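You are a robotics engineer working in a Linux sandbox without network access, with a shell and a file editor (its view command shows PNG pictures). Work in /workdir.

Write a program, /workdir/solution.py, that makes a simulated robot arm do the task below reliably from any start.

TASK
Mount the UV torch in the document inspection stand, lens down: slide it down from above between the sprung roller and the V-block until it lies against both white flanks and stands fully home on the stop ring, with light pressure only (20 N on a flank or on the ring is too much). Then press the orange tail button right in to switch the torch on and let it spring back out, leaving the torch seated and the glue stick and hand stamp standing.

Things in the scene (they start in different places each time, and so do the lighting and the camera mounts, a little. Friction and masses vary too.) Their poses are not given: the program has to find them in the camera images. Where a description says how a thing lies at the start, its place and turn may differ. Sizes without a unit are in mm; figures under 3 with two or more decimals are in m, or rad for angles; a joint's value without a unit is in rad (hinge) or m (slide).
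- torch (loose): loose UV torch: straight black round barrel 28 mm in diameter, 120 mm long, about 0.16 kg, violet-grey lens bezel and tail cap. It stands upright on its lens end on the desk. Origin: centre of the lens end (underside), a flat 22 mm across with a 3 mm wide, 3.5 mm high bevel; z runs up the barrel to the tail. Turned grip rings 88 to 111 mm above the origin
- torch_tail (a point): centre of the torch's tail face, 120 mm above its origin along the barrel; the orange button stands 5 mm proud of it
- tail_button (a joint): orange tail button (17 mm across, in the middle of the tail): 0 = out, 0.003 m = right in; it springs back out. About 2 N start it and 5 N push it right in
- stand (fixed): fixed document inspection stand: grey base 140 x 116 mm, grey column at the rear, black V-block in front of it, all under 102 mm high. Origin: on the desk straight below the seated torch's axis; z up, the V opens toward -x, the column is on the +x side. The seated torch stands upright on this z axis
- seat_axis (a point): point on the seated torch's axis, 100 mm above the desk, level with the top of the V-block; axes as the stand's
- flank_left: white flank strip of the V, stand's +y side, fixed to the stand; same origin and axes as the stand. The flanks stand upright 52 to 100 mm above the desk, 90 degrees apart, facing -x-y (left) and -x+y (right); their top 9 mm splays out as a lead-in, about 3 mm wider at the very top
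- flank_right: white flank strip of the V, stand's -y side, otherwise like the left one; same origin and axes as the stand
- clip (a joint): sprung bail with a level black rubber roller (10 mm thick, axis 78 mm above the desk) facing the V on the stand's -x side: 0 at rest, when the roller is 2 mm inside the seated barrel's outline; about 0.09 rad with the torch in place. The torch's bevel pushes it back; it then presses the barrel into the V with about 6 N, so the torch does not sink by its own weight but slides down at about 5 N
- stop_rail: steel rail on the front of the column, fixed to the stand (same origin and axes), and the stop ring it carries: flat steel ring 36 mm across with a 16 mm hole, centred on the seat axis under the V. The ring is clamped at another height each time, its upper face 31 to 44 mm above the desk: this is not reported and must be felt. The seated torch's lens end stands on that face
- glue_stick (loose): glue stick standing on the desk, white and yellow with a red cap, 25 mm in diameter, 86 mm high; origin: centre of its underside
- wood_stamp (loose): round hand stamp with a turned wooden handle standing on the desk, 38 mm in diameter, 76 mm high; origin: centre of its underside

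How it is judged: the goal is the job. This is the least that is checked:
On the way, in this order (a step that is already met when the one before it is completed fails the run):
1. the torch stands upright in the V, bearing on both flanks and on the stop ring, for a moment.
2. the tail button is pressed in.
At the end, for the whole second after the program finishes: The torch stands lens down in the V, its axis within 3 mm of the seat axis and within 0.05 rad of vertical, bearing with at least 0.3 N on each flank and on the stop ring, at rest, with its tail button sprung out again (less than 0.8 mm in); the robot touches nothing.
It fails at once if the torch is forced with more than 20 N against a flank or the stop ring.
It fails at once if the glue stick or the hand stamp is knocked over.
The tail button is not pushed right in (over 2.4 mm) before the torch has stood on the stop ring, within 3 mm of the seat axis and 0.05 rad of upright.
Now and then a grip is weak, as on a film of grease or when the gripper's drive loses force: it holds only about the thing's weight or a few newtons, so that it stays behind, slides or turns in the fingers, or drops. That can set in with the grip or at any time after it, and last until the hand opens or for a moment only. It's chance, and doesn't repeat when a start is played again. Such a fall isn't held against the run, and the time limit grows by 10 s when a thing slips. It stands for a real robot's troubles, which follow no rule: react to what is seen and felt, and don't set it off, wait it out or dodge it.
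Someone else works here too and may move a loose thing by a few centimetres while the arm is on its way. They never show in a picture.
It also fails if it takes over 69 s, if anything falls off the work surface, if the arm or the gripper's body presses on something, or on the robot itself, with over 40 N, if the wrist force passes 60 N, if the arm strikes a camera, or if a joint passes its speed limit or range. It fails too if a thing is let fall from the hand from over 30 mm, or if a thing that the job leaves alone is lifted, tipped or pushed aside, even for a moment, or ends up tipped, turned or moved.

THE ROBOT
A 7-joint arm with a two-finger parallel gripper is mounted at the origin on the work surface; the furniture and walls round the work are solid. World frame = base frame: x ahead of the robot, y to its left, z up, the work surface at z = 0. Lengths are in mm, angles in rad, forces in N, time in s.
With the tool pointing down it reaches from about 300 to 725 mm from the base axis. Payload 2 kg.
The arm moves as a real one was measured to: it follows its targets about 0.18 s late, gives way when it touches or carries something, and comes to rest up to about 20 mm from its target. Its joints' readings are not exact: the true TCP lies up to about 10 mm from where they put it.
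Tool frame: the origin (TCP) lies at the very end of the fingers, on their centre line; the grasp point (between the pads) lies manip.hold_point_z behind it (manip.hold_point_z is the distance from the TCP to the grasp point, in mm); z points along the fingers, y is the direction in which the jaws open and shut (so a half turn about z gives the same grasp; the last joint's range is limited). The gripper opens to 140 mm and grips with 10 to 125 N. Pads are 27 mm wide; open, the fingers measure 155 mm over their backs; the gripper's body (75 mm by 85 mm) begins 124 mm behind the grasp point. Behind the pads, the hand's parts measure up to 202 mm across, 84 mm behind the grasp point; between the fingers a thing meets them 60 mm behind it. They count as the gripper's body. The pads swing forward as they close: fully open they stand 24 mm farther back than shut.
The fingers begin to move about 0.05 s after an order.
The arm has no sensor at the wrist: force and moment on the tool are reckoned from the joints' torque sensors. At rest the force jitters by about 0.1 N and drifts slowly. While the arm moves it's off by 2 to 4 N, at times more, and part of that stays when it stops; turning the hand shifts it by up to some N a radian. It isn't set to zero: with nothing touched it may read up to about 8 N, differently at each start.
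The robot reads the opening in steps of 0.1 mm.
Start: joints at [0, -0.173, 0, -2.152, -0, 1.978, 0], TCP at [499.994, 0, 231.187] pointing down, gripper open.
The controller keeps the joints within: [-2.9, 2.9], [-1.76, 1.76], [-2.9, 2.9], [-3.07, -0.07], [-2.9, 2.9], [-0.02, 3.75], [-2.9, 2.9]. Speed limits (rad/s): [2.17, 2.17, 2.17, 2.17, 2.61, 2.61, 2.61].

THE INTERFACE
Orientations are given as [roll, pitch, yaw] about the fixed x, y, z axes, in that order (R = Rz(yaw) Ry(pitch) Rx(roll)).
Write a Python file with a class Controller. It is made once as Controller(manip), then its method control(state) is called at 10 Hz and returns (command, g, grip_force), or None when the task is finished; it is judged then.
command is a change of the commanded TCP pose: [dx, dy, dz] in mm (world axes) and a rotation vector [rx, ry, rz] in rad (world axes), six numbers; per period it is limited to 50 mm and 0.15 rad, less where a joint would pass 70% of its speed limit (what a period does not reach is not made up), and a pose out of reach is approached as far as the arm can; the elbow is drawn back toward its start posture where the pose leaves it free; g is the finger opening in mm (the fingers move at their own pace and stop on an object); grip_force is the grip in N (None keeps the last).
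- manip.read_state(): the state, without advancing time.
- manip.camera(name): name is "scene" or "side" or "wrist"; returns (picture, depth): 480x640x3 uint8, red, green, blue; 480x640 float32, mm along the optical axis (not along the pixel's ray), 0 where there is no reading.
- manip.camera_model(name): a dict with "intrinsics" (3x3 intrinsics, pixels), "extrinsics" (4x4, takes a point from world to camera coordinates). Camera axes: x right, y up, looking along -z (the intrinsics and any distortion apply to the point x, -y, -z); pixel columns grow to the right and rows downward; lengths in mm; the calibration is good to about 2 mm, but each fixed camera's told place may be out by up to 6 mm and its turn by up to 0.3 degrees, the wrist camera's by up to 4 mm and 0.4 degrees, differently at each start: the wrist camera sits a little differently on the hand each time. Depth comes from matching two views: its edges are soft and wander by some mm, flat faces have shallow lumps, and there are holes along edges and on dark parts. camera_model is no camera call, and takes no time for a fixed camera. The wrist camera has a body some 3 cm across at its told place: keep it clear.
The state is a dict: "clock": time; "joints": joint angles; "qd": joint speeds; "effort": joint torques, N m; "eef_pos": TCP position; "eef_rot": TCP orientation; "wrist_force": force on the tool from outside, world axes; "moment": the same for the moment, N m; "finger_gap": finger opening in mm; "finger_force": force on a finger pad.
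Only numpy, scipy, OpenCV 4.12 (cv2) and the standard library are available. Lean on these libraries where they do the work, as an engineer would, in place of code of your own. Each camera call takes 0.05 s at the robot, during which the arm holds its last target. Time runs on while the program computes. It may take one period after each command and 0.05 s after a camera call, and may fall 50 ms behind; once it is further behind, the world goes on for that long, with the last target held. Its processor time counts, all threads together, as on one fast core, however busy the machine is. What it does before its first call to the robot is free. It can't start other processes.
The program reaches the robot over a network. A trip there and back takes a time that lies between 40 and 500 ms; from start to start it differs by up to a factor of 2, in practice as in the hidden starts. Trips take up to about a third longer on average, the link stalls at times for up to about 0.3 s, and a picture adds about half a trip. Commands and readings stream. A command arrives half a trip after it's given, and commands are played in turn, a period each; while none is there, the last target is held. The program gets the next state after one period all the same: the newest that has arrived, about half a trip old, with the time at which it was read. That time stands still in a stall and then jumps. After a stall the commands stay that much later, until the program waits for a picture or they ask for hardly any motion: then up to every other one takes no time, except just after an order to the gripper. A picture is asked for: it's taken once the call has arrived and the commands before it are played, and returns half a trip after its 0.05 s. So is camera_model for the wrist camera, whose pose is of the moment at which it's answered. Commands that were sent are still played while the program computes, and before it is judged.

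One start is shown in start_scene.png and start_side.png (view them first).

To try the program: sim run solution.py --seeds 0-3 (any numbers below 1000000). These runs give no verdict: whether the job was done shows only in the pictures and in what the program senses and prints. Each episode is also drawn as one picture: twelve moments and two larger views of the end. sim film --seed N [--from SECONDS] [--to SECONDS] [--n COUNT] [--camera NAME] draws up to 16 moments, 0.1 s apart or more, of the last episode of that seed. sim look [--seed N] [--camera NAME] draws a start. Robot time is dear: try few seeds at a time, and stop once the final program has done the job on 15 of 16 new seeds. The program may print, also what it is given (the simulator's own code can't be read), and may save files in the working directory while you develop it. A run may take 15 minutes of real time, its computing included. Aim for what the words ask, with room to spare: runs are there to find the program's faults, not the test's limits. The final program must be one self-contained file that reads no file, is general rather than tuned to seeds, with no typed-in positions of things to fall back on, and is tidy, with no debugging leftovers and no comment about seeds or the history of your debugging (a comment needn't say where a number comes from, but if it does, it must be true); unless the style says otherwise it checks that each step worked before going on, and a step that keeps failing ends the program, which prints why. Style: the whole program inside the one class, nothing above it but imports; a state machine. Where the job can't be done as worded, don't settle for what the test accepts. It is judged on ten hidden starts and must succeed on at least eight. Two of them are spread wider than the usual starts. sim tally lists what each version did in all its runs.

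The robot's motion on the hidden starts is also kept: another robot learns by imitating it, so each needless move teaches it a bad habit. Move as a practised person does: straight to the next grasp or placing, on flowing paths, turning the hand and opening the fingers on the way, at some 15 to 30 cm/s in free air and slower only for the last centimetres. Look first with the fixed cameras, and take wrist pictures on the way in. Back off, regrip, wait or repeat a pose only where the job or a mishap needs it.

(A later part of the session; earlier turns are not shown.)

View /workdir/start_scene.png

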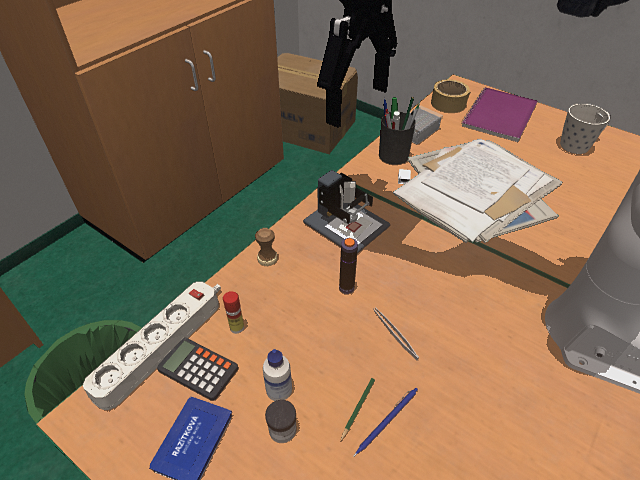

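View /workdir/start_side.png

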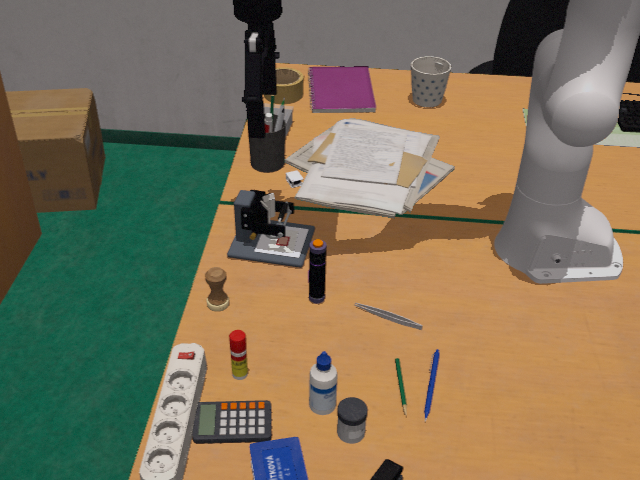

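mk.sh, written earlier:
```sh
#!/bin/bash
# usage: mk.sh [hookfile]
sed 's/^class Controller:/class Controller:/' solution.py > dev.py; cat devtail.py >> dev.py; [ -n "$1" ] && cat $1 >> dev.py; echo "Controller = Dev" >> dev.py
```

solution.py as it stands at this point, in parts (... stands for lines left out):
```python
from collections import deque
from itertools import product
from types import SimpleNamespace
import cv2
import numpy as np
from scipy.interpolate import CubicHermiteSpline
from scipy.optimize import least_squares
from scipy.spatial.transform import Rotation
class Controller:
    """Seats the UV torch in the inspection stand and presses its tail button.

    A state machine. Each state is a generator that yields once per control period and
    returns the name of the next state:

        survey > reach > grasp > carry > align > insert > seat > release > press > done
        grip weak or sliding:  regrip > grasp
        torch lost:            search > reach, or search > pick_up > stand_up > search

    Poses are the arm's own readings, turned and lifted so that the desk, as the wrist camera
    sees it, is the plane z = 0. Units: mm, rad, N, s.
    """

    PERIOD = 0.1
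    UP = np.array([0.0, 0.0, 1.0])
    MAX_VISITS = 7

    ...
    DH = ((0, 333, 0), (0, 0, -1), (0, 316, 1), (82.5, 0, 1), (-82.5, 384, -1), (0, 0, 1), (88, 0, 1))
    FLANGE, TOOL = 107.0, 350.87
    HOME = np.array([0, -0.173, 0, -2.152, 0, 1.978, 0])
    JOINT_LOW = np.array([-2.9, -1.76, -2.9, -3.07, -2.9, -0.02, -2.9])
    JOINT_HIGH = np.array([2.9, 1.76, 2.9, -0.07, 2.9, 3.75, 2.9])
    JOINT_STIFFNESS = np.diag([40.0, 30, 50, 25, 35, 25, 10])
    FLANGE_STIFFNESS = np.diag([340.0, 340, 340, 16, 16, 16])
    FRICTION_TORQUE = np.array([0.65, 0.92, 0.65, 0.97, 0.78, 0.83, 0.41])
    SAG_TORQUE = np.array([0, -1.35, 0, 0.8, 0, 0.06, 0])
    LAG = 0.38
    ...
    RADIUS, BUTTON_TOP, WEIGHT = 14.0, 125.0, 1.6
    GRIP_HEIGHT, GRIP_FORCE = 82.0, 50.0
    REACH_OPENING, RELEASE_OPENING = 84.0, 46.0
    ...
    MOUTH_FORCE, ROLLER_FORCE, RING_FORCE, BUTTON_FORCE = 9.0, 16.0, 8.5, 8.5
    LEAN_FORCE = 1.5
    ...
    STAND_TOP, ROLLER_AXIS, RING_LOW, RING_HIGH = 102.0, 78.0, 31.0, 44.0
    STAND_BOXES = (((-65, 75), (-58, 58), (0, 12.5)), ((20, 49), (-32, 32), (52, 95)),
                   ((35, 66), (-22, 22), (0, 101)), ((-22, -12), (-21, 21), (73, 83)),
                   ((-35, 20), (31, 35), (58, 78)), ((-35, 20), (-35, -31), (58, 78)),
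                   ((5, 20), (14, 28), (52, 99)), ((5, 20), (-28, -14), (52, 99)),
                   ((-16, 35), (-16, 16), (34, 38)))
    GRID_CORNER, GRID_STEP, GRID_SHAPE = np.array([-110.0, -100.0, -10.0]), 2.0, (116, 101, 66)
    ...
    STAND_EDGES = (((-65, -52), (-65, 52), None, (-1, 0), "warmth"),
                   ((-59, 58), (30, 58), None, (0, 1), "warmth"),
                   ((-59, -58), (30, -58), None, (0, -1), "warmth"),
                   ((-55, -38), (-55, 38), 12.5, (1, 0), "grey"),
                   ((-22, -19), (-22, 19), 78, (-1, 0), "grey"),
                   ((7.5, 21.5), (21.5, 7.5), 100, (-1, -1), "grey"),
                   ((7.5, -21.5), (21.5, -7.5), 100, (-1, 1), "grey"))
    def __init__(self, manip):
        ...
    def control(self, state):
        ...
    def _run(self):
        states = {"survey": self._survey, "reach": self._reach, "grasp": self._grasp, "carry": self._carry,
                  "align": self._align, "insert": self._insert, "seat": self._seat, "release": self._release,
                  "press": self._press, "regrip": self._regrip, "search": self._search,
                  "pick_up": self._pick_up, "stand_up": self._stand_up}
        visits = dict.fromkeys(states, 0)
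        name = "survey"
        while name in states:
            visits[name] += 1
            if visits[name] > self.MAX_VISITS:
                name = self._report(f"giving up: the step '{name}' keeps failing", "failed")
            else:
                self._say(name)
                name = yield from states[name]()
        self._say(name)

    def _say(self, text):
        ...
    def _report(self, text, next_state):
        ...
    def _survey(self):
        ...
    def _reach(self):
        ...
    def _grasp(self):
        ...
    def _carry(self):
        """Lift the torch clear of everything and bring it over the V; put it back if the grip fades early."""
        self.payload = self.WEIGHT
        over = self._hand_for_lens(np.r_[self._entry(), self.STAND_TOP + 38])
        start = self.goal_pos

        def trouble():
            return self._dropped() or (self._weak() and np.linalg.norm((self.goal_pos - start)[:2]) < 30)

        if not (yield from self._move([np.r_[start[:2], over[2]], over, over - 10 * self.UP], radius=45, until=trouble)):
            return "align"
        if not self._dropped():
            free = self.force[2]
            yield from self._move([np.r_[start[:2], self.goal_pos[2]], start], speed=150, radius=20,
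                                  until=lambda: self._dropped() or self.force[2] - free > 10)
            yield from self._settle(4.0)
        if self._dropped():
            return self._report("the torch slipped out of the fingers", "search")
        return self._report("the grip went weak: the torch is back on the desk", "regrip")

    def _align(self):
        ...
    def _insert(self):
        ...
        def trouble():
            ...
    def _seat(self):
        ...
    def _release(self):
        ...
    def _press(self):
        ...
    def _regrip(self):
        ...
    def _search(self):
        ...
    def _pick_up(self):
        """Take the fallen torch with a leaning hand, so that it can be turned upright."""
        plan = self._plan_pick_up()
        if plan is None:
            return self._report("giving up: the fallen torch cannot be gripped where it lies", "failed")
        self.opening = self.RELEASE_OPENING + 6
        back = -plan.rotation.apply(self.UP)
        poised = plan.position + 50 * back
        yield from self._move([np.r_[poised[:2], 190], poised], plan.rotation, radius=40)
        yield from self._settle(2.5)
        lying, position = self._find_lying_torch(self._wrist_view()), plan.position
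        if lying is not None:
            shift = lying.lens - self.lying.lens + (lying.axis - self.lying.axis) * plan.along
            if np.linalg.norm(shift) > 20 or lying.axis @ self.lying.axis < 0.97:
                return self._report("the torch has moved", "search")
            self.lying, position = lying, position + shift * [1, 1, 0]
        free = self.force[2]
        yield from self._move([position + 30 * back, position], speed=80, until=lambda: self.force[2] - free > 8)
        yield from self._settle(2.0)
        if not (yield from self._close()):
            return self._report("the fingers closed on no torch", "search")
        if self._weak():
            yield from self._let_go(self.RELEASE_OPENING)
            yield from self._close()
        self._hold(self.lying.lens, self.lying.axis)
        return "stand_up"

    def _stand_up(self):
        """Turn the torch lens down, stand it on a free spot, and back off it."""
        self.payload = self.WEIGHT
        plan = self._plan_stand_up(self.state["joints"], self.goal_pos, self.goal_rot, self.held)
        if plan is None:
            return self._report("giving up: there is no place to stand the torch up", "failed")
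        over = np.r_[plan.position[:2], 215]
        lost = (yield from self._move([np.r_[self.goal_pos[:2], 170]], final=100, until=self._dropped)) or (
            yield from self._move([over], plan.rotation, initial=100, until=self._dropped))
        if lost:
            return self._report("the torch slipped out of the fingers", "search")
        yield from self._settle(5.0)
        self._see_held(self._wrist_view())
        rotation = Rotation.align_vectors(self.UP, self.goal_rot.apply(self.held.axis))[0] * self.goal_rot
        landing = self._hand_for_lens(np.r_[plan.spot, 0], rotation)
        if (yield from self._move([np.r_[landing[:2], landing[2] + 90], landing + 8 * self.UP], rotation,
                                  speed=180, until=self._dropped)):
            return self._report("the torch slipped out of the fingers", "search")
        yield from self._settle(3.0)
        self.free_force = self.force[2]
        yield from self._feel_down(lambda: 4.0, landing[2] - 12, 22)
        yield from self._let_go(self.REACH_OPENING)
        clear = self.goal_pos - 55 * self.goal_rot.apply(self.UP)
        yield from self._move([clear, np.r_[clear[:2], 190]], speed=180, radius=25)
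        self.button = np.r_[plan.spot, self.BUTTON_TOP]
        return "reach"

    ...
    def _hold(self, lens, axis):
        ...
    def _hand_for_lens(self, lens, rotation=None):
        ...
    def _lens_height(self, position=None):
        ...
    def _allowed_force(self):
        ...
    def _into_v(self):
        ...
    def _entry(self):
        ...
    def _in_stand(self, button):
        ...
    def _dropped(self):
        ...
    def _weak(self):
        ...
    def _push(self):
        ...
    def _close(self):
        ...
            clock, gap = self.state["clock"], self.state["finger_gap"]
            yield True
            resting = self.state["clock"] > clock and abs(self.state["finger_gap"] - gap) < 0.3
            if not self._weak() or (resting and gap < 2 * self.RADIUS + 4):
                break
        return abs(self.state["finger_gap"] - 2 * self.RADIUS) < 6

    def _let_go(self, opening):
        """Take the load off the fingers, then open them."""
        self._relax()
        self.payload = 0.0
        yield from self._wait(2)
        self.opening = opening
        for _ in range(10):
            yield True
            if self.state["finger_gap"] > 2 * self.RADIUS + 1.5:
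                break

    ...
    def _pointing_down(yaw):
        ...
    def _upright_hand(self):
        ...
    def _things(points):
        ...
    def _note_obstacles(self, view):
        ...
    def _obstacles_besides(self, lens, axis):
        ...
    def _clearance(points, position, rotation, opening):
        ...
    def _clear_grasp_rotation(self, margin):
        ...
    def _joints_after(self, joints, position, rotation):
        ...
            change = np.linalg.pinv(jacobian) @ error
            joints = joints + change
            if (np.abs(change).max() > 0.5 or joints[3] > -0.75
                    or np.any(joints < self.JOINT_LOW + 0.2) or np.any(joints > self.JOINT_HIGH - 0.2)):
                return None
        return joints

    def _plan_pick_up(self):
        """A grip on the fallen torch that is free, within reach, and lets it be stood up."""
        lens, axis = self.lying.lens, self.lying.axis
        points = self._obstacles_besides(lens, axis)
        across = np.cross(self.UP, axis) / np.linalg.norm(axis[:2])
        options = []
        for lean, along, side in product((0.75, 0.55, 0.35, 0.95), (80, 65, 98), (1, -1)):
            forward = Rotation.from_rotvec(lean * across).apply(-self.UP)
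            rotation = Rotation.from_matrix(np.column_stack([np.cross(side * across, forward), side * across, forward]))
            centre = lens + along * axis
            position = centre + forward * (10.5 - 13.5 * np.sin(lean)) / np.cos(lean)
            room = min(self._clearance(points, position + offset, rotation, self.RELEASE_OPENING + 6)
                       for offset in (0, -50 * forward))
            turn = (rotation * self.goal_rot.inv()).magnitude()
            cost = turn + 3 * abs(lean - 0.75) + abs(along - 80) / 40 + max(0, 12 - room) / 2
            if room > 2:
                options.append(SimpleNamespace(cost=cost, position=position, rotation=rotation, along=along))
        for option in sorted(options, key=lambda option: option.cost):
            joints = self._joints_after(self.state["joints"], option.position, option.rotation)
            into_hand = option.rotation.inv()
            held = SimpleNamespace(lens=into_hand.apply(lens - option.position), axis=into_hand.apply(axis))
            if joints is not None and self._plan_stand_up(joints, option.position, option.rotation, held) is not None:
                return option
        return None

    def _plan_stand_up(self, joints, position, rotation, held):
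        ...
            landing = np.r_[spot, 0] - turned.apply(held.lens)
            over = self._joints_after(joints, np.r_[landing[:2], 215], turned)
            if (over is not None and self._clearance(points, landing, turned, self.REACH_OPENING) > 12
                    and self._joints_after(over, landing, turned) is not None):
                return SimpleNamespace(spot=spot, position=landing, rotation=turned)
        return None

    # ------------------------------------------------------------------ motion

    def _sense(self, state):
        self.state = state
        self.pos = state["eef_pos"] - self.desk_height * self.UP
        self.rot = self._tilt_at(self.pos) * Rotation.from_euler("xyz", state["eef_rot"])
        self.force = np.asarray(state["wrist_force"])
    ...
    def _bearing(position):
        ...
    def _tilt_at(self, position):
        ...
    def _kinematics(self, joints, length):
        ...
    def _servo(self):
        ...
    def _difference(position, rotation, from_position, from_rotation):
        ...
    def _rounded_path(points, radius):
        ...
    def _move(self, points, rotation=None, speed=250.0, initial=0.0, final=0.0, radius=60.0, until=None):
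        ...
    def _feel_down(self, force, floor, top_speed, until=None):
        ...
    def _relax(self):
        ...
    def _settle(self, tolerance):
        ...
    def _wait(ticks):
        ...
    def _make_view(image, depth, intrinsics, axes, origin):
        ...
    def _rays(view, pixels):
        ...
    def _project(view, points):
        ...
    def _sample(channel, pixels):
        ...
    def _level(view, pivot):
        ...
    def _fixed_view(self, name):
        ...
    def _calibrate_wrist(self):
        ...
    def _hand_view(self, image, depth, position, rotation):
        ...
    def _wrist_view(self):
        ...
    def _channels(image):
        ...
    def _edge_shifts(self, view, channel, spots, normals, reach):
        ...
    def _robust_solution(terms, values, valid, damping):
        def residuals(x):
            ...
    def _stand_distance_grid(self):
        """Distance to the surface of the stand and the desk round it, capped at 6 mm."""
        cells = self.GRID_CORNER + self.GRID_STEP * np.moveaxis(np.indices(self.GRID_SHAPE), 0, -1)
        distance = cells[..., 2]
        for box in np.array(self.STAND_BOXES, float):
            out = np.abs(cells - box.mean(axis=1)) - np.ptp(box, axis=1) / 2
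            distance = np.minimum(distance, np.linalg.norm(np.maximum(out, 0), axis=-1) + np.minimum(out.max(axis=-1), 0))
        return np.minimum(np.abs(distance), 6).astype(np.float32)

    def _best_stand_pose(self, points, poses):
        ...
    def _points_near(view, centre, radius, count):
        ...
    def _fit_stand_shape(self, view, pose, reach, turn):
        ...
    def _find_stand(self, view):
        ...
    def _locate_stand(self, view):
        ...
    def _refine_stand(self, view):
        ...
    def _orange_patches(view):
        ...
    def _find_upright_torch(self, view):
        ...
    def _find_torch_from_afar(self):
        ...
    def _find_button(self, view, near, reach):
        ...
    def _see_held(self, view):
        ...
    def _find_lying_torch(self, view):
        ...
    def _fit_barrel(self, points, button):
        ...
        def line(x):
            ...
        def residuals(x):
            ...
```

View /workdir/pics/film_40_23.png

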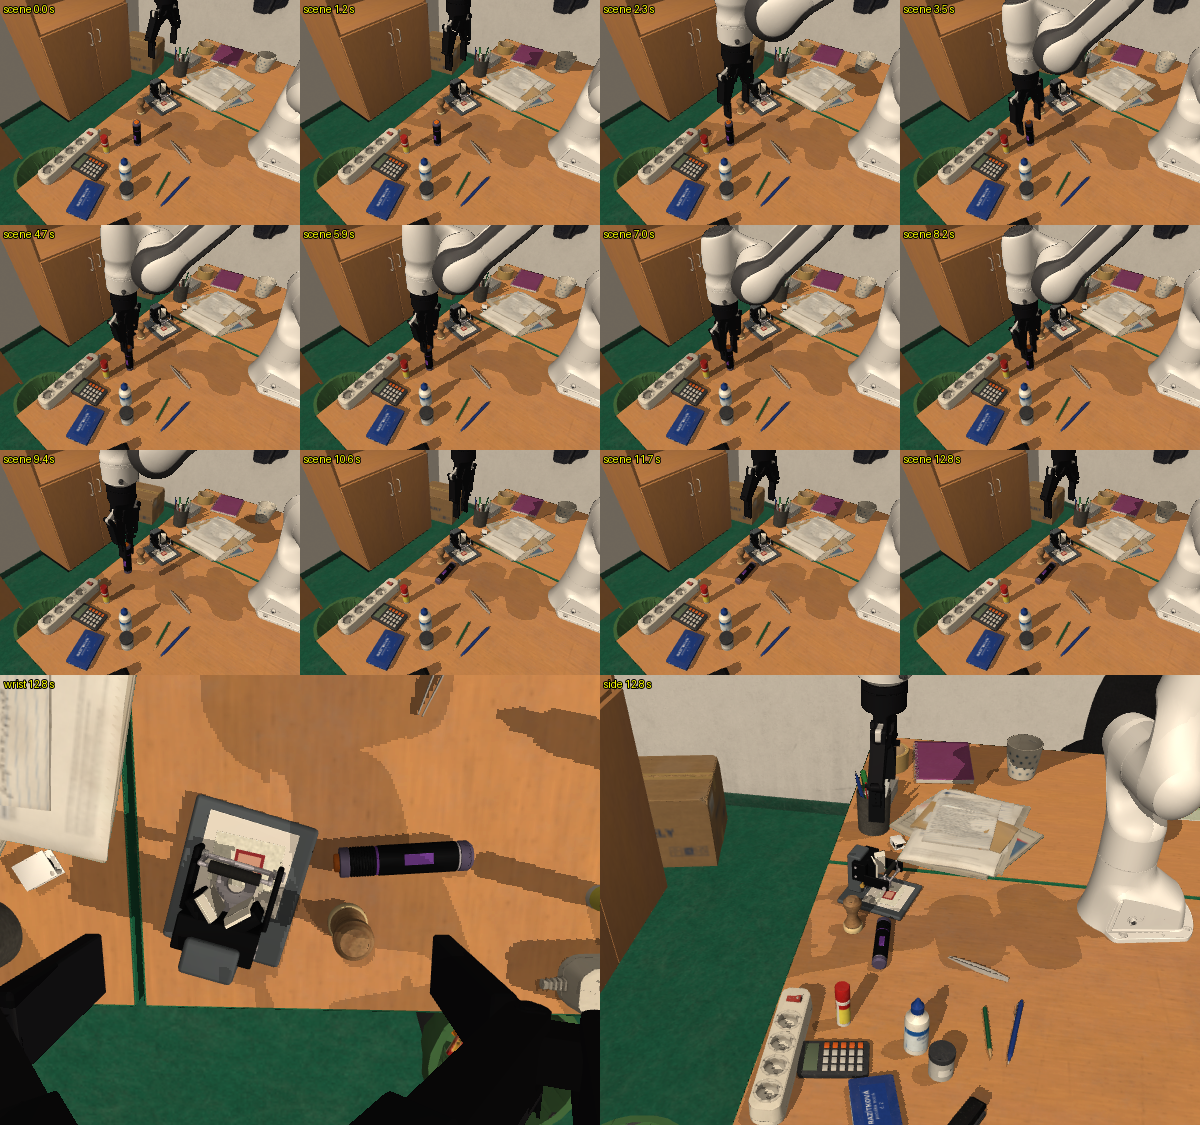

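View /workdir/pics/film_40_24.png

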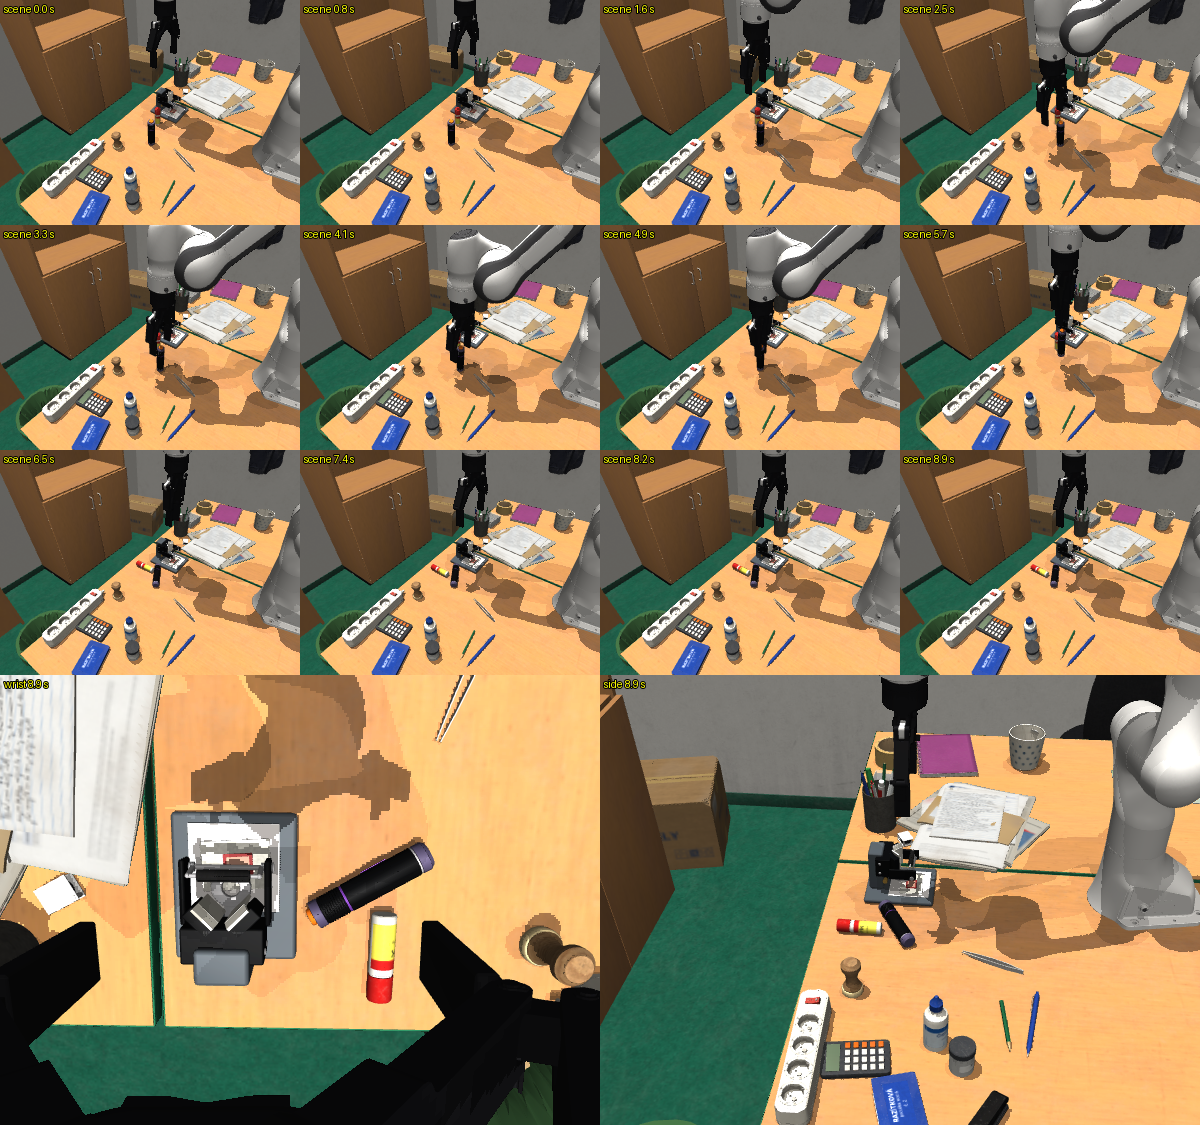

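```bash
cd /workdir && cp solution.py sol_v1.py && python3 - <<'E'
s=open('solution.py').read()
def rep(a,b):
    global s
    assert s.count(a)==1,a
    s=s.replace(a,b)
rep("""        torch lost:            search > reach, or search > pick_up > stand_up > search
""","""        torch lost:            search > reach
        torch fallen over:     search > pick_up > stand_up > reach
        no room to do that:    search > pick_up > shift > search
""")
rep('''"pick_up": self._pick_up, "stand_up": self._stand_up}''','''"pick_up": self._pick_up, "stand_up": self._stand_up, "shift": self._shift}''')
rep('''        """Take the fallen torch with a leaning hand, so that it can be turned upright."""''','''        """Take the fallen torch: with a leaning hand, so that it can be turned upright, or else from above."""''')
rep('''        return "stand_up"

''','''        return "stand_up" if plan.lean else "shift"

    def _shift(self):
        """Lay the fallen torch down where there is room for a leaning hand."""
        self.payload = self.WEIGHT
        plan = self._plan_shift(self.state["joints"], self.goal_pos, self.goal_rot)
        if plan is None:
            return self._report("giving up: there is no place to lay the torch down", "failed")
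        lost = (yield from self._move([np.r_[self.goal_pos[:2], 125]], final=60, until=self._dropped)) or (
            yield from self._move([np.r_[plan.position[:2], 135]], plan.rotation, initial=60, until=self._dropped)) or (
            yield from self._move([plan.position + 8 * self.UP], speed=180, until=self._dropped))
        if lost:
            return self._report("the torch slipped out of the fingers", "search")
        yield from self._set_down(plan.position[2] - 12, self.RELEASE_OPENING + 6)
        return "search"

''')
rep('''        yield from self._settle(3.0)
        self.free_force = self.force[2]
        yield from self._feel_down(lambda: 4.0, landing[2] - 12, 22)
        yield from self._let_go(self.REACH_OPENING)
''','''        yield from self._set_down(landing[2] - 12, self.REACH_OPENING)
''')
rep('''    def _let_go(self, opening):''','''    def _set_down(self, floor, opening):
        """Feel for the desk with the torch, and let go."""
        yield from self._settle(3.0)
        self.free_force = self.force[2]
        yield from self._feel_down(lambda: 4.0, floor, 22)
        yield from self._let_go(opening)

    def _let_go(self, opening):''')
a=s.index("    def _plan_pick_up(self):"); b=s.index("    # ------------------------------------------------------------------ motion")
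s=s[:a]+'''    def _lying_grip(self, points, lens, axis, lean, along, side):
        """A grip `along` a lying torch with the hand leaning toward its tail, and the room it has."""
        across = np.cross(self.UP, axis) / np.linalg.norm(axis[:2])
        forward = Rotation.from_rotvec(lean * across).apply(-self.UP)
        rotation = Rotation.from_matrix(np.column_stack([np.cross(side * across, forward), side * across, forward]))
        position = lens + along * axis + forward * (10.5 - 13.5 * np.sin(lean)) / np.cos(lean)
        room = min(self._clearance(points, position + offset, rotation, self.RELEASE_OPENING + 6)
                   for offset in (0, -50 * forward))
        turn = (rotation * self.goal_rot.inv()).magnitude()
        cost = turn + 3 * abs(lean - 0.75) + abs(along - (80 if lean else 60)) / 40 + max(0, 12 - room) / 2
        return SimpleNamespace(position=position, rotation=rotation, lean=lean, along=along, room=room, cost=cost)

    def _plan_pick_up(self):
        """A grip on the fallen torch that is free, within reach, and lets it be stood up or else shifted."""
        lens, axis = self.lying.lens, self.lying.axis
        points = self._obstacles_besides(lens, axis)
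        choices = [*product((0.75, 0.55, 0.35, 0.95), (80, 65, 98), (1, -1)), *product([0], (60, 40, 20, 85), (1, -1))]
        grips = [self._lying_grip(points, lens, axis, *choice) for choice in choices]
        for grip in sorted(grips, key=lambda grip: (not grip.lean, grip.cost)):
            joints = self._joints_after(self.state["joints"], grip.position, grip.rotation) if grip.room > 2 else None
            if joints is None:
                continue
            into_hand = grip.rotation.inv()
            held = SimpleNamespace(lens=into_hand.apply(lens - grip.position), axis=into_hand.apply(axis))
            if (self._plan_stand_up(joints, grip.position, grip.rotation, held) if grip.lean
                    else self._plan_shift(joints, grip.position, grip.rotation)) is not None:
                return grip
        return None

    def _free_spots(self, points):
        """Empty places on the desk near the torch's old place."""
        spots = self.stand[:2] + (self.parking - self.stand[:2]) * 0.9 + np.array(
            list(product((0, -50, 50, -100, -150), (0, -50, 50))), float)
        return [spot for spot in spots if np.sum(np.linalg.norm(points[:, :2] - spot, axis=1) < 45) < 5
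                and 330 < np.hypot(*spot) < max(np.hypot(*self.parking), 450)]

    def _plan_stand_up(self, joints, position, rotation, held):
        """A free spot, and a hand pose that stands the torch there."""
        points = self._obstacles_besides(self.lying.lens, self.lying.axis)
        upright = Rotation.align_vectors(self.UP, rotation.apply(held.axis))[0] * rotation
        joints = self._joints_after(joints, np.r_[position[:2], 170], rotation)
        if joints is None:
            return None
        spots = self._free_spots(points)[:4] or [self.parking]
        for turn, spot in product((0, 0.5, -0.5, 1.0, -1.0, 1.5, -1.5, 2.0, -2.0), spots):
            turned = Rotation.from_rotvec(turn * self.UP) * upright
            landing = np.r_[spot, 0] - turned.apply(held.lens)
            over = self._joints_after(joints, np.r_[landing[:2], 215], turned)
            if (over is not None and self._clearance(points, landing, turned, self.REACH_OPENING) > 12
                    and self._joints_after(over, landing, turned) is not None):
                return SimpleNamespace(spot=spot, position=landing, rotation=turned)
        return None

    def _plan_shift(self, joints, position, rotation):
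        """A hand pose that lays the torch level on a free spot, with room for a leaning hand at its tail."""
        lens, axis = self.lying.lens, self.lying.axis
        points = self._obstacles_besides(lens, axis)
        level = Rotation.align_vectors(axis * [1, 1, 0], axis)[0]
        for turn, spot in product((0, 0.6, -0.6, 1.2, -1.2, 1.8, -1.8), self._free_spots(points)):
            turned = Rotation.from_rotvec(turn * self.UP) * level
            new_axis = turned.apply(axis)
            new_lens = np.r_[spot, self.RADIUS] - 60 * new_axis
            landing = new_lens + turned.apply(position - lens)
            along = np.clip((points - new_lens) @ new_axis, 0, self.BUTTON_TOP)
            crowding = np.sum(np.linalg.norm((points - new_lens - along[:, None] * new_axis)[:, :2], axis=1) < 35)
            if (crowding < 5 and self._clearance(points, landing, turned * rotation, self.RELEASE_OPENING + 6) > 12
                    and self._lying_grip(points, new_lens, new_axis, 0.75, 80, 1).room > 15
                    and self._joints_after(joints, landing, turned * rotation) is not None):
                return SimpleNamespace(position=landing, rotation=turned * rotation)
        return None

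'''+s[b:]
open('solution.py','w').write(s)
E
cat h_drop.py; cat mk.sh; ./mk.sh h_drop.py && sim run dev.py --seeds 23 | grep -v -E "printed|drawn"
```

```text
def hook(s,out):
    if s.t0 is None and s.name=='carry' and s.pos[2]>180: s.t0=s.state['clock']
    if s.t0 is not None and s.state['clock']<s.t0+.35: return out[0],30.5,10
    return out
Dev.hook=hook
#!/bin/bash
# usage: mk.sh [hookfile]
sed 's/^class Controller:/class Controller:/' solution.py > dev.py; cat devtail.py >> dev.py; [ -n "$1" ] && cat $1 >> dev.py; echo "Controller = Dev" >> dev.py
seed 23: ran (34.94 s, 0.57 s of it while the program computed)
  peaks (forces smoothed over 0.04 s; joint_speed as a share of its limit): {'wrist_N': 8.89, 'joint_speed': 0.59}; upsets: ['torch was moved 27 mm at 1.3 s']
      0.0 s  survey
      0.5 s  reach
      2.5 s  grasp
      4.0 s  carry
      5.5 s  the torch slipped out of the fingers
      5.5 s  search
      6.8 s  pick_up
     11.8 s  stand_up
     20.4 s  reach
     22.8 s  grasp
     24.4 s  carry
     26.4 s  align
     26.6 s  insert
     28.3 s  seat
     30.1 s  the ring is 39.2 mm above the desk
     30.1 s  release
     31.3 s  press
     33.6 s  the button took 10.0 N and is out again
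     33.6 s  done
    saved 35
1 run
```

```bash
cd /workdir && cat h_drop.py > h_shift.py && cat >> h_shift.py <<'E'
_psu=Dev._plan_stand_up; _sh=Dev._shift
def psu(s,*a): return _psu(s,*a) if getattr(s,'shifted',0) else None
def sh(s):
    s.shifted=1
    return (yield from _sh(s))
Dev._plan_stand_up=psu; Dev._shift=sh
E
./mk.sh h_shift.py && sim run dev.py --seeds 22,23 | grep -v -E "printed"
```

```text
seed 22: ran (49.89 s, 0.55 s of it while the program computed)
  peaks (forces smoothed over 0.04 s; joint_speed as a share of its limit): {'wrist_N': 9.39, 'joint_speed': 0.55}
      0.0 s  survey
      0.6 s  reach
      1.9 s  grasp
      3.6 s  carry
      5.2 s  align
      6.0 s  the torch slipped out of the fingers
      6.0 s  search
      8.5 s  pick_up
     14.1 s  shift
     18.4 s  search
     20.7 s  pick_up
     24.8 s  stand_up
     33.1 s  reach
     34.5 s  grasp
     36.0 s  carry
     37.5 s  the grip went weak: the torch is back on the desk
     37.5 s  regrip
     38.2 s  grasp
     38.9 s  carry
     40.3 s  align
     40.8 s  insert
     42.5 s  seat
     44.4 s  the ring is 35.8 mm above the desk
     44.4 s  release
     45.9 s  press
     48.5 s  the button took 10.3 N and is out again
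     48.5 s  done
    saved 37
seed 23: ran (44.28 s, 1.0 s of it while the program computed)
  peaks (forces smoothed over 0.04 s; joint_speed as a share of its limit): {'wrist_N': 9.61, 'joint_speed': 0.56}; upsets: ['torch was moved 27 mm at 1.3 s']
      0.0 s  survey
      0.5 s  reach
      2.5 s  grasp
      4.0 s  carry
      5.5 s  the torch slipped out of the fingers
      5.5 s  search
      6.8 s  pick_up
     11.8 s  shift
     16.6 s  search
     19.0 s  pick_up
     22.8 s  stand_up
     30.4 s  reach
     32.0 s  grasp
     33.3 s  carry
     35.4 s  align
     35.7 s  insert
     37.5 s  seat
     39.0 s  the ring is 39.8 mm above the desk
     39.0 s  release
     40.3 s  press
     42.9 s  the button took 10.6 N and is out again
     42.9 s  done
    saved 36
seed 22 drawn, picture: /workdir/pics/film_43_22.png
seed 23 drawn, picture: /workdir/pics/film_43_23.png
2 run
```

View /workdir/pics/film_43_23.png

```bash
cd /workdir && cat devtail.py; sed -n 815,880p solution.py; python3 -m pyflakes solution.py; awk 'length>120{print FILENAME": "FNR": "length}' solution.py
```

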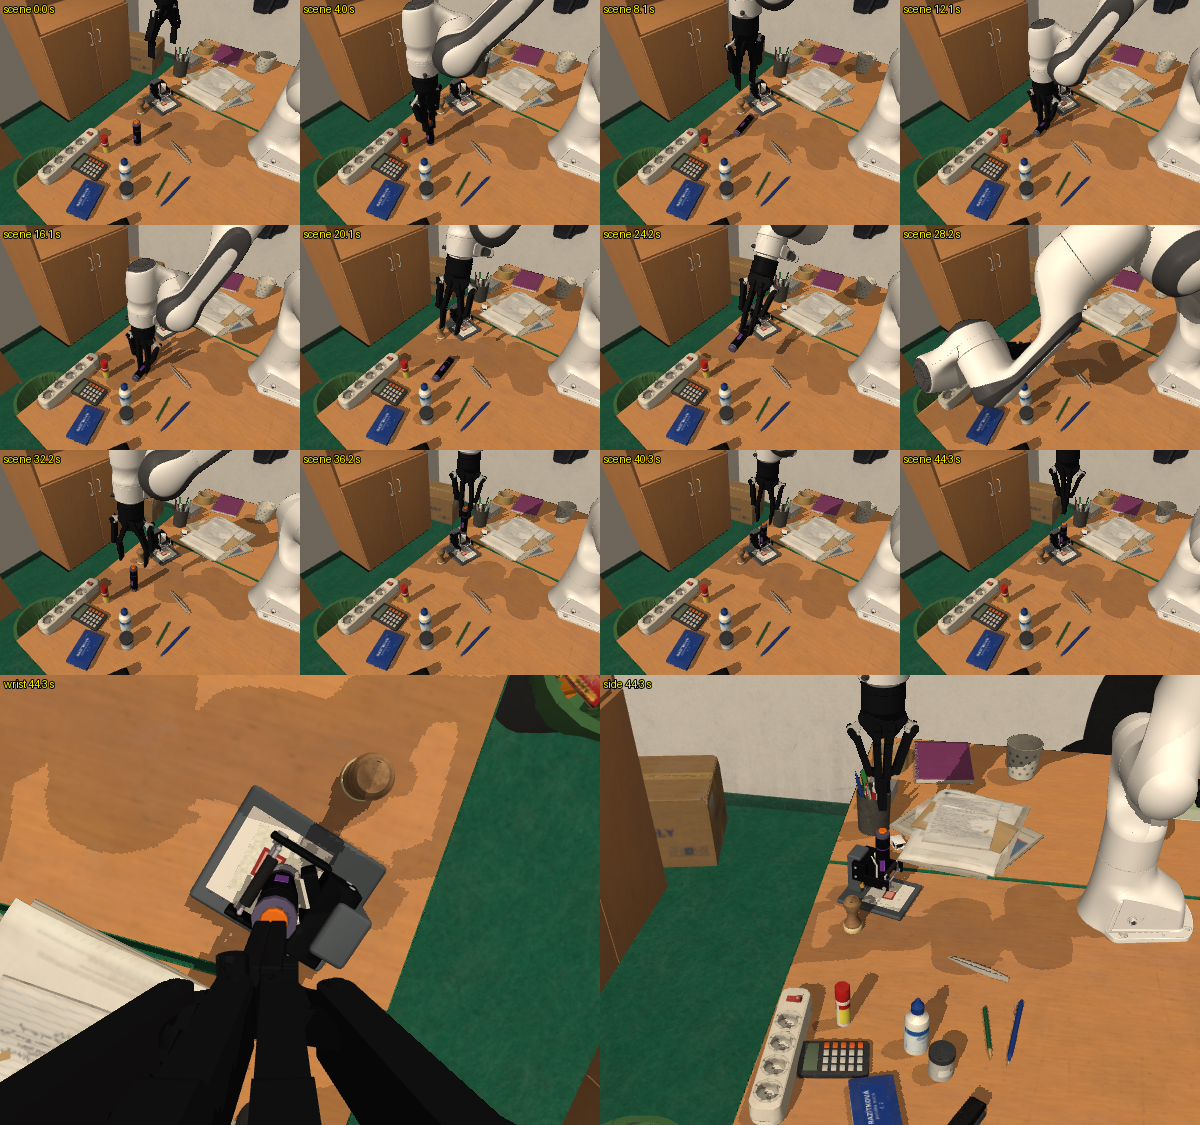

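```text

import pickle, os, time
Base = Controller
class Dev(Base):
    def __init__(s, manip):
        super().__init__(manip); s.log=[]; s.pics=[]; s.name=''; s.t0=None
    def _say(s,t):
        s.name=t[:10]; super()._say(t)
    def _hand_view(s,image,depth,p,r):
        v,h=super()._hand_view(image,depth,p,r)
        s.pics.append(dict(t=s.state['clock'],name=s.name,image=image,depth=depth,axes=v.axes,origin=v.origin,K=s.mount.intrinsics,pos=v.hand_pos,rot=v.hand_rot,stand=s.stand,h=h,held=s.held,button=s.button,gap=s.state['finger_gap']))
        return v,h
    def _wrist_view(s):
        a=s.state; v=super()._wrist_view(); s.pics[-1].update(a=a,b=s.state,dz=s.desk_height,tilt=s.tilt); return v
    def _fixed_view(s,name):
        v=super()._fixed_view(name)
        s.pics.append(dict(t=s.state['clock'],name=name,image=v.image,depth=v.depth,axes=v.axes,origin=v.origin,K=s.manip.camera_model(name)['intrinsics']))
        return v
    def hook(s,out): return out
    def control(s,st):
        t=time.process_time()
        try: out=super().control(st)
        except Exception:
            import traceback; print(traceback.format_exc()); out=None
        s.log.append(dict(st=s.state,name=s.name,goal=s.goal_pos.copy(),grot=s.goal_rot,pos=s.pos,rot=s.rot,sent=s.sent_pos,trim=s.trim.copy(),cpu=time.process_time()-t,stand=s.stand,held=s.held))
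        if out is None:
            n=len([f for f in os.listdir('runs')]); pickle.dump((s.log,s.pics),open('runs/%d.pkl'%n,'wb')); print('saved',n)
            return None
        return s.hook(out)

    @staticmethod
    def _level(view, pivot):
        """Turn and lift the view so that the desk is z = 0. Returns the turn and the desk's old height."""
        desk = view.points[(np.abs(view.points[:, 2]) < 20) & (view.colours[:, 0] > 1.4 * view.colours[:, 2])][::3]
        if len(desk) < 800:
            return Rotation.identity(), 0.0
        terms = np.c_[desk[:, :2] - pivot[:2], np.ones(len(desk))]
        keep = np.ones(len(desk), bool)
        for _ in range(4):
            plane = np.linalg.lstsq(terms[keep], desk[keep, 2], rcond=None)[0]
            off = np.abs(desk[:, 2] - terms @ plane)
            keep = off < 3.5 * np.median(off)
        turn = Rotation.from_rotvec([-plane[1], plane[0], 0])
        matrix, shift = turn.as_matrix(), pivot - [0, 0, plane[2]]
        view.axes = matrix @ view.axes
        view.origin = matrix @ (view.origin - pivot) + shift
        view.points = (view.points - pivot) @ matrix.T + shift
        return turn, plane[2]

    def _fixed_view(self, name):
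        model = self.manip.camera_model(name)
        pose = np.linalg.inv(model["extrinsics"])
        view = self._make_view(*self.manip.camera(name), model["intrinsics"], pose[:3, :3], pose[:3, 3])
        self._level(view, self.pos * [1, 1, 0])
        return view

    def _calibrate_wrist(self):
        """With the hand at rest and wide open: place the camera by the fingertips, and the hand by the desk."""
        image, depth = self.manip.camera("wrist")
        model = self.manip.camera_model("wrist")
        self._sense(self.manip.read_state())
        pose, hand = np.linalg.inv(model["extrinsics"]), self.rot.as_matrix()
        view = self._make_view(image, depth, model["intrinsics"], hand.T @ pose[:3, :3],
                               hand.T @ (pose[:3, 3] - self.pos))
        spots = [(x, 70.0 * side, -24.0) for side in (-1, 1) for x in np.linspace(-8, 8, 8)]
        normals = [(0, -side, 0) for side in (-1, 1) for _ in range(8)]
        spots += [(-12.7, y * side, -24.0) for side in (-1, 1) for y in np.linspace(71.5, 74.5, 4)]
        normals += [(-1, 0, 0)] * 8
        spots, normals = np.array(spots), np.array(normals, float)
        grey = self._channels(image)["grey"]
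        for reach in (6.0, 3.0, 2.0):
            shifts, strengths = self._edge_shifts(view, grey, spots, normals, reach)
            sight = spots - view.origin
            terms = normals - np.outer(np.sum(normals * sight, axis=1) / sight[:, 2], self.UP)
            view.origin = view.origin - self._robust_solution(terms, shifts, strengths > 0.12, 0.02)
        self.mount = SimpleNamespace(intrinsics=model["intrinsics"], axes=view.axes, origin=view.origin)
        view, self.desk_height = self._hand_view(image, depth, self.pos, self.rot)
        self._sense(self.state)
        return view

    def _hand_view(self, image, depth, position, rotation):
        view = self._make_view(image, depth, self.mount.intrinsics, rotation.as_matrix() @ self.mount.axes,
                               position + rotation.apply(self.mount.origin))
        turn, height = self._level(view, position)
        self.tilt = self.tilt + self._bearing(position).inv().apply(turn.as_rotvec())
        view.hand_pos, view.hand_rot = position - height * self.UP, turn * rotation
        return view, height

    def _wrist_view(self):
        """A wrist picture, taken a little over halfway between the states before and after the call.

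        If the desk shows at another height than expected, a fast hand puts that down to the
        picture's timing and a slow one to the arm's readings.
        """
        states = [self.state]
solution.py: 206: 121
solution.py: 926: 122
```

```bash
cd /workdir && python3 - <<'E'
import re
s=open('solution.py').read()
def rep(a,b):
    global s
    assert s.count(a)==1,a
    s=s.replace(a,b)
rep('''        if not (yield from self._move([np.r_[start[:2], over[2]], over, over - 10 * self.UP], radius=45, until=trouble)):
''','''        route = [np.r_[start[:2], over[2]], over, over - 10 * self.UP]
        if not (yield from self._move(route, radius=45, until=trouble)):
''')
rep('''            distance = np.minimum(distance, np.linalg.norm(np.maximum(out, 0), axis=-1) + np.minimum(out.max(axis=-1), 0))
''','''            to_box = np.linalg.norm(np.maximum(out, 0), axis=-1) + np.minimum(out.max(axis=-1), 0)
            distance = np.minimum(distance, to_box)
''')
rep('''        lost = (yield from self._move([np.r_[self.goal_pos[:2], 125]], final=60, until=self._dropped)) or (
            yield from self._move([np.r_[plan.position[:2], 135]], plan.rotation, initial=60, until=self._dropped)) or (
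            yield from self._move([plan.position + 8 * self.UP], speed=180, until=self._dropped))
        if lost:
''','''        if ((yield from self._lift_and_turn(125, np.r_[plan.position[:2], 135], plan.rotation))
                or (yield from self._move([plan.position + 8 * self.UP], speed=180, until=self._dropped))):
''')
rep('''        over = np.r_[plan.position[:2], 215]
        lost = (yield from self._move([np.r_[self.goal_pos[:2], 170]], final=100, until=self._dropped)) or (
            yield from self._move([over], plan.rotation, initial=100, until=self._dropped))
        if lost:
''','''        if (yield from self._lift_and_turn(170, np.r_[plan.position[:2], 215], plan.rotation)):
''')
rep('''    def _set_down(self, floor, opening):''','''    def _lift_and_turn(self, height, position, rotation):
        """Lift the torch straight up, then swing to the pose. True if it drops on the way."""
        if (yield from self._move([np.r_[self.goal_pos[:2], height]], final=80, until=self._dropped)):
            return True
        return (yield from self._move([position], rotation, initial=80, until=self._dropped))

    def _set_down(self, floor, opening):''')
open('solution.py','w').write(s)
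for n in set(re.findall(r'\b[A-Z][A-Z_]{2,}\b',s))|set(re.findall(r'def (\w+)',s))|set(re.findall(r'self\.(\w+)',s)):
    if len(re.findall(r'\b'+n+r'\b',s))<2: print('once',n)
E
awk 'length>120{print FNR": "length}' solution.py; sim run solution.py --seeds 100-103 | grep -v -E "s  (survey|reach|grasp|carry|align|insert|seat|release|press)$|printed"
```

```text
once __init__
once INTER_LINEAR
once MORPH_OPEN
seed 100: ran (14.33 s)
  peaks (forces smoothed over 0.04 s; joint_speed as a share of its limit): {'wrist_N': 11.24, 'joint_speed': 0.24}
      9.3 s  the ring is 44.3 mm above the desk
     13.0 s  the button took 9.8 N and is out again
     13.0 s  done
seed 101: ran (18.14 s)
  peaks (forces smoothed over 0.04 s; joint_speed as a share of its limit): {'wrist_N': 9.25, 'joint_speed': 0.21}
      5.2 s  the grip went weak: the torch is back on the desk
      5.2 s  regrip
     13.1 s  the ring is 36.1 mm above the desk
     16.8 s  the button took 10.6 N and is out again
     16.8 s  done
seed 102: ran (14.4 s, 0.05 s of it while the program computed)
  peaks (forces smoothed over 0.04 s; joint_speed as a share of its limit): {'wrist_N': 9.39, 'joint_speed': 0.22}; upsets: ['torch was moved 26 mm at 1.1 s']
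      9.2 s  the ring is 38.8 mm above the desk
     13.1 s  the button took 9.8 N and is out again
     13.1 s  done
seed 103: ran (13.63 s, 0.05 s of it while the program computed)
  peaks (forces smoothed over 0.04 s; joint_speed as a share of its limit): {'wrist_N': 8.62, 'joint_speed': 0.24}; upsets: ['torch was moved 18 mm at 1.0 s']
      8.8 s  the ring is 39.3 mm above the desk
     12.3 s  the button took 9.3 N and is out again
     12.3 s  done
seed 100 drawn, picture: /workdir/pics/film_47_100.png
seed 101 drawn, picture: /workdir/pics/film_47_101.png
seed 102 drawn, picture: /workdir/pics/film_47_102.png
seed 103 drawn, picture: /workdir/pics/film_47_103.png
4 run
```

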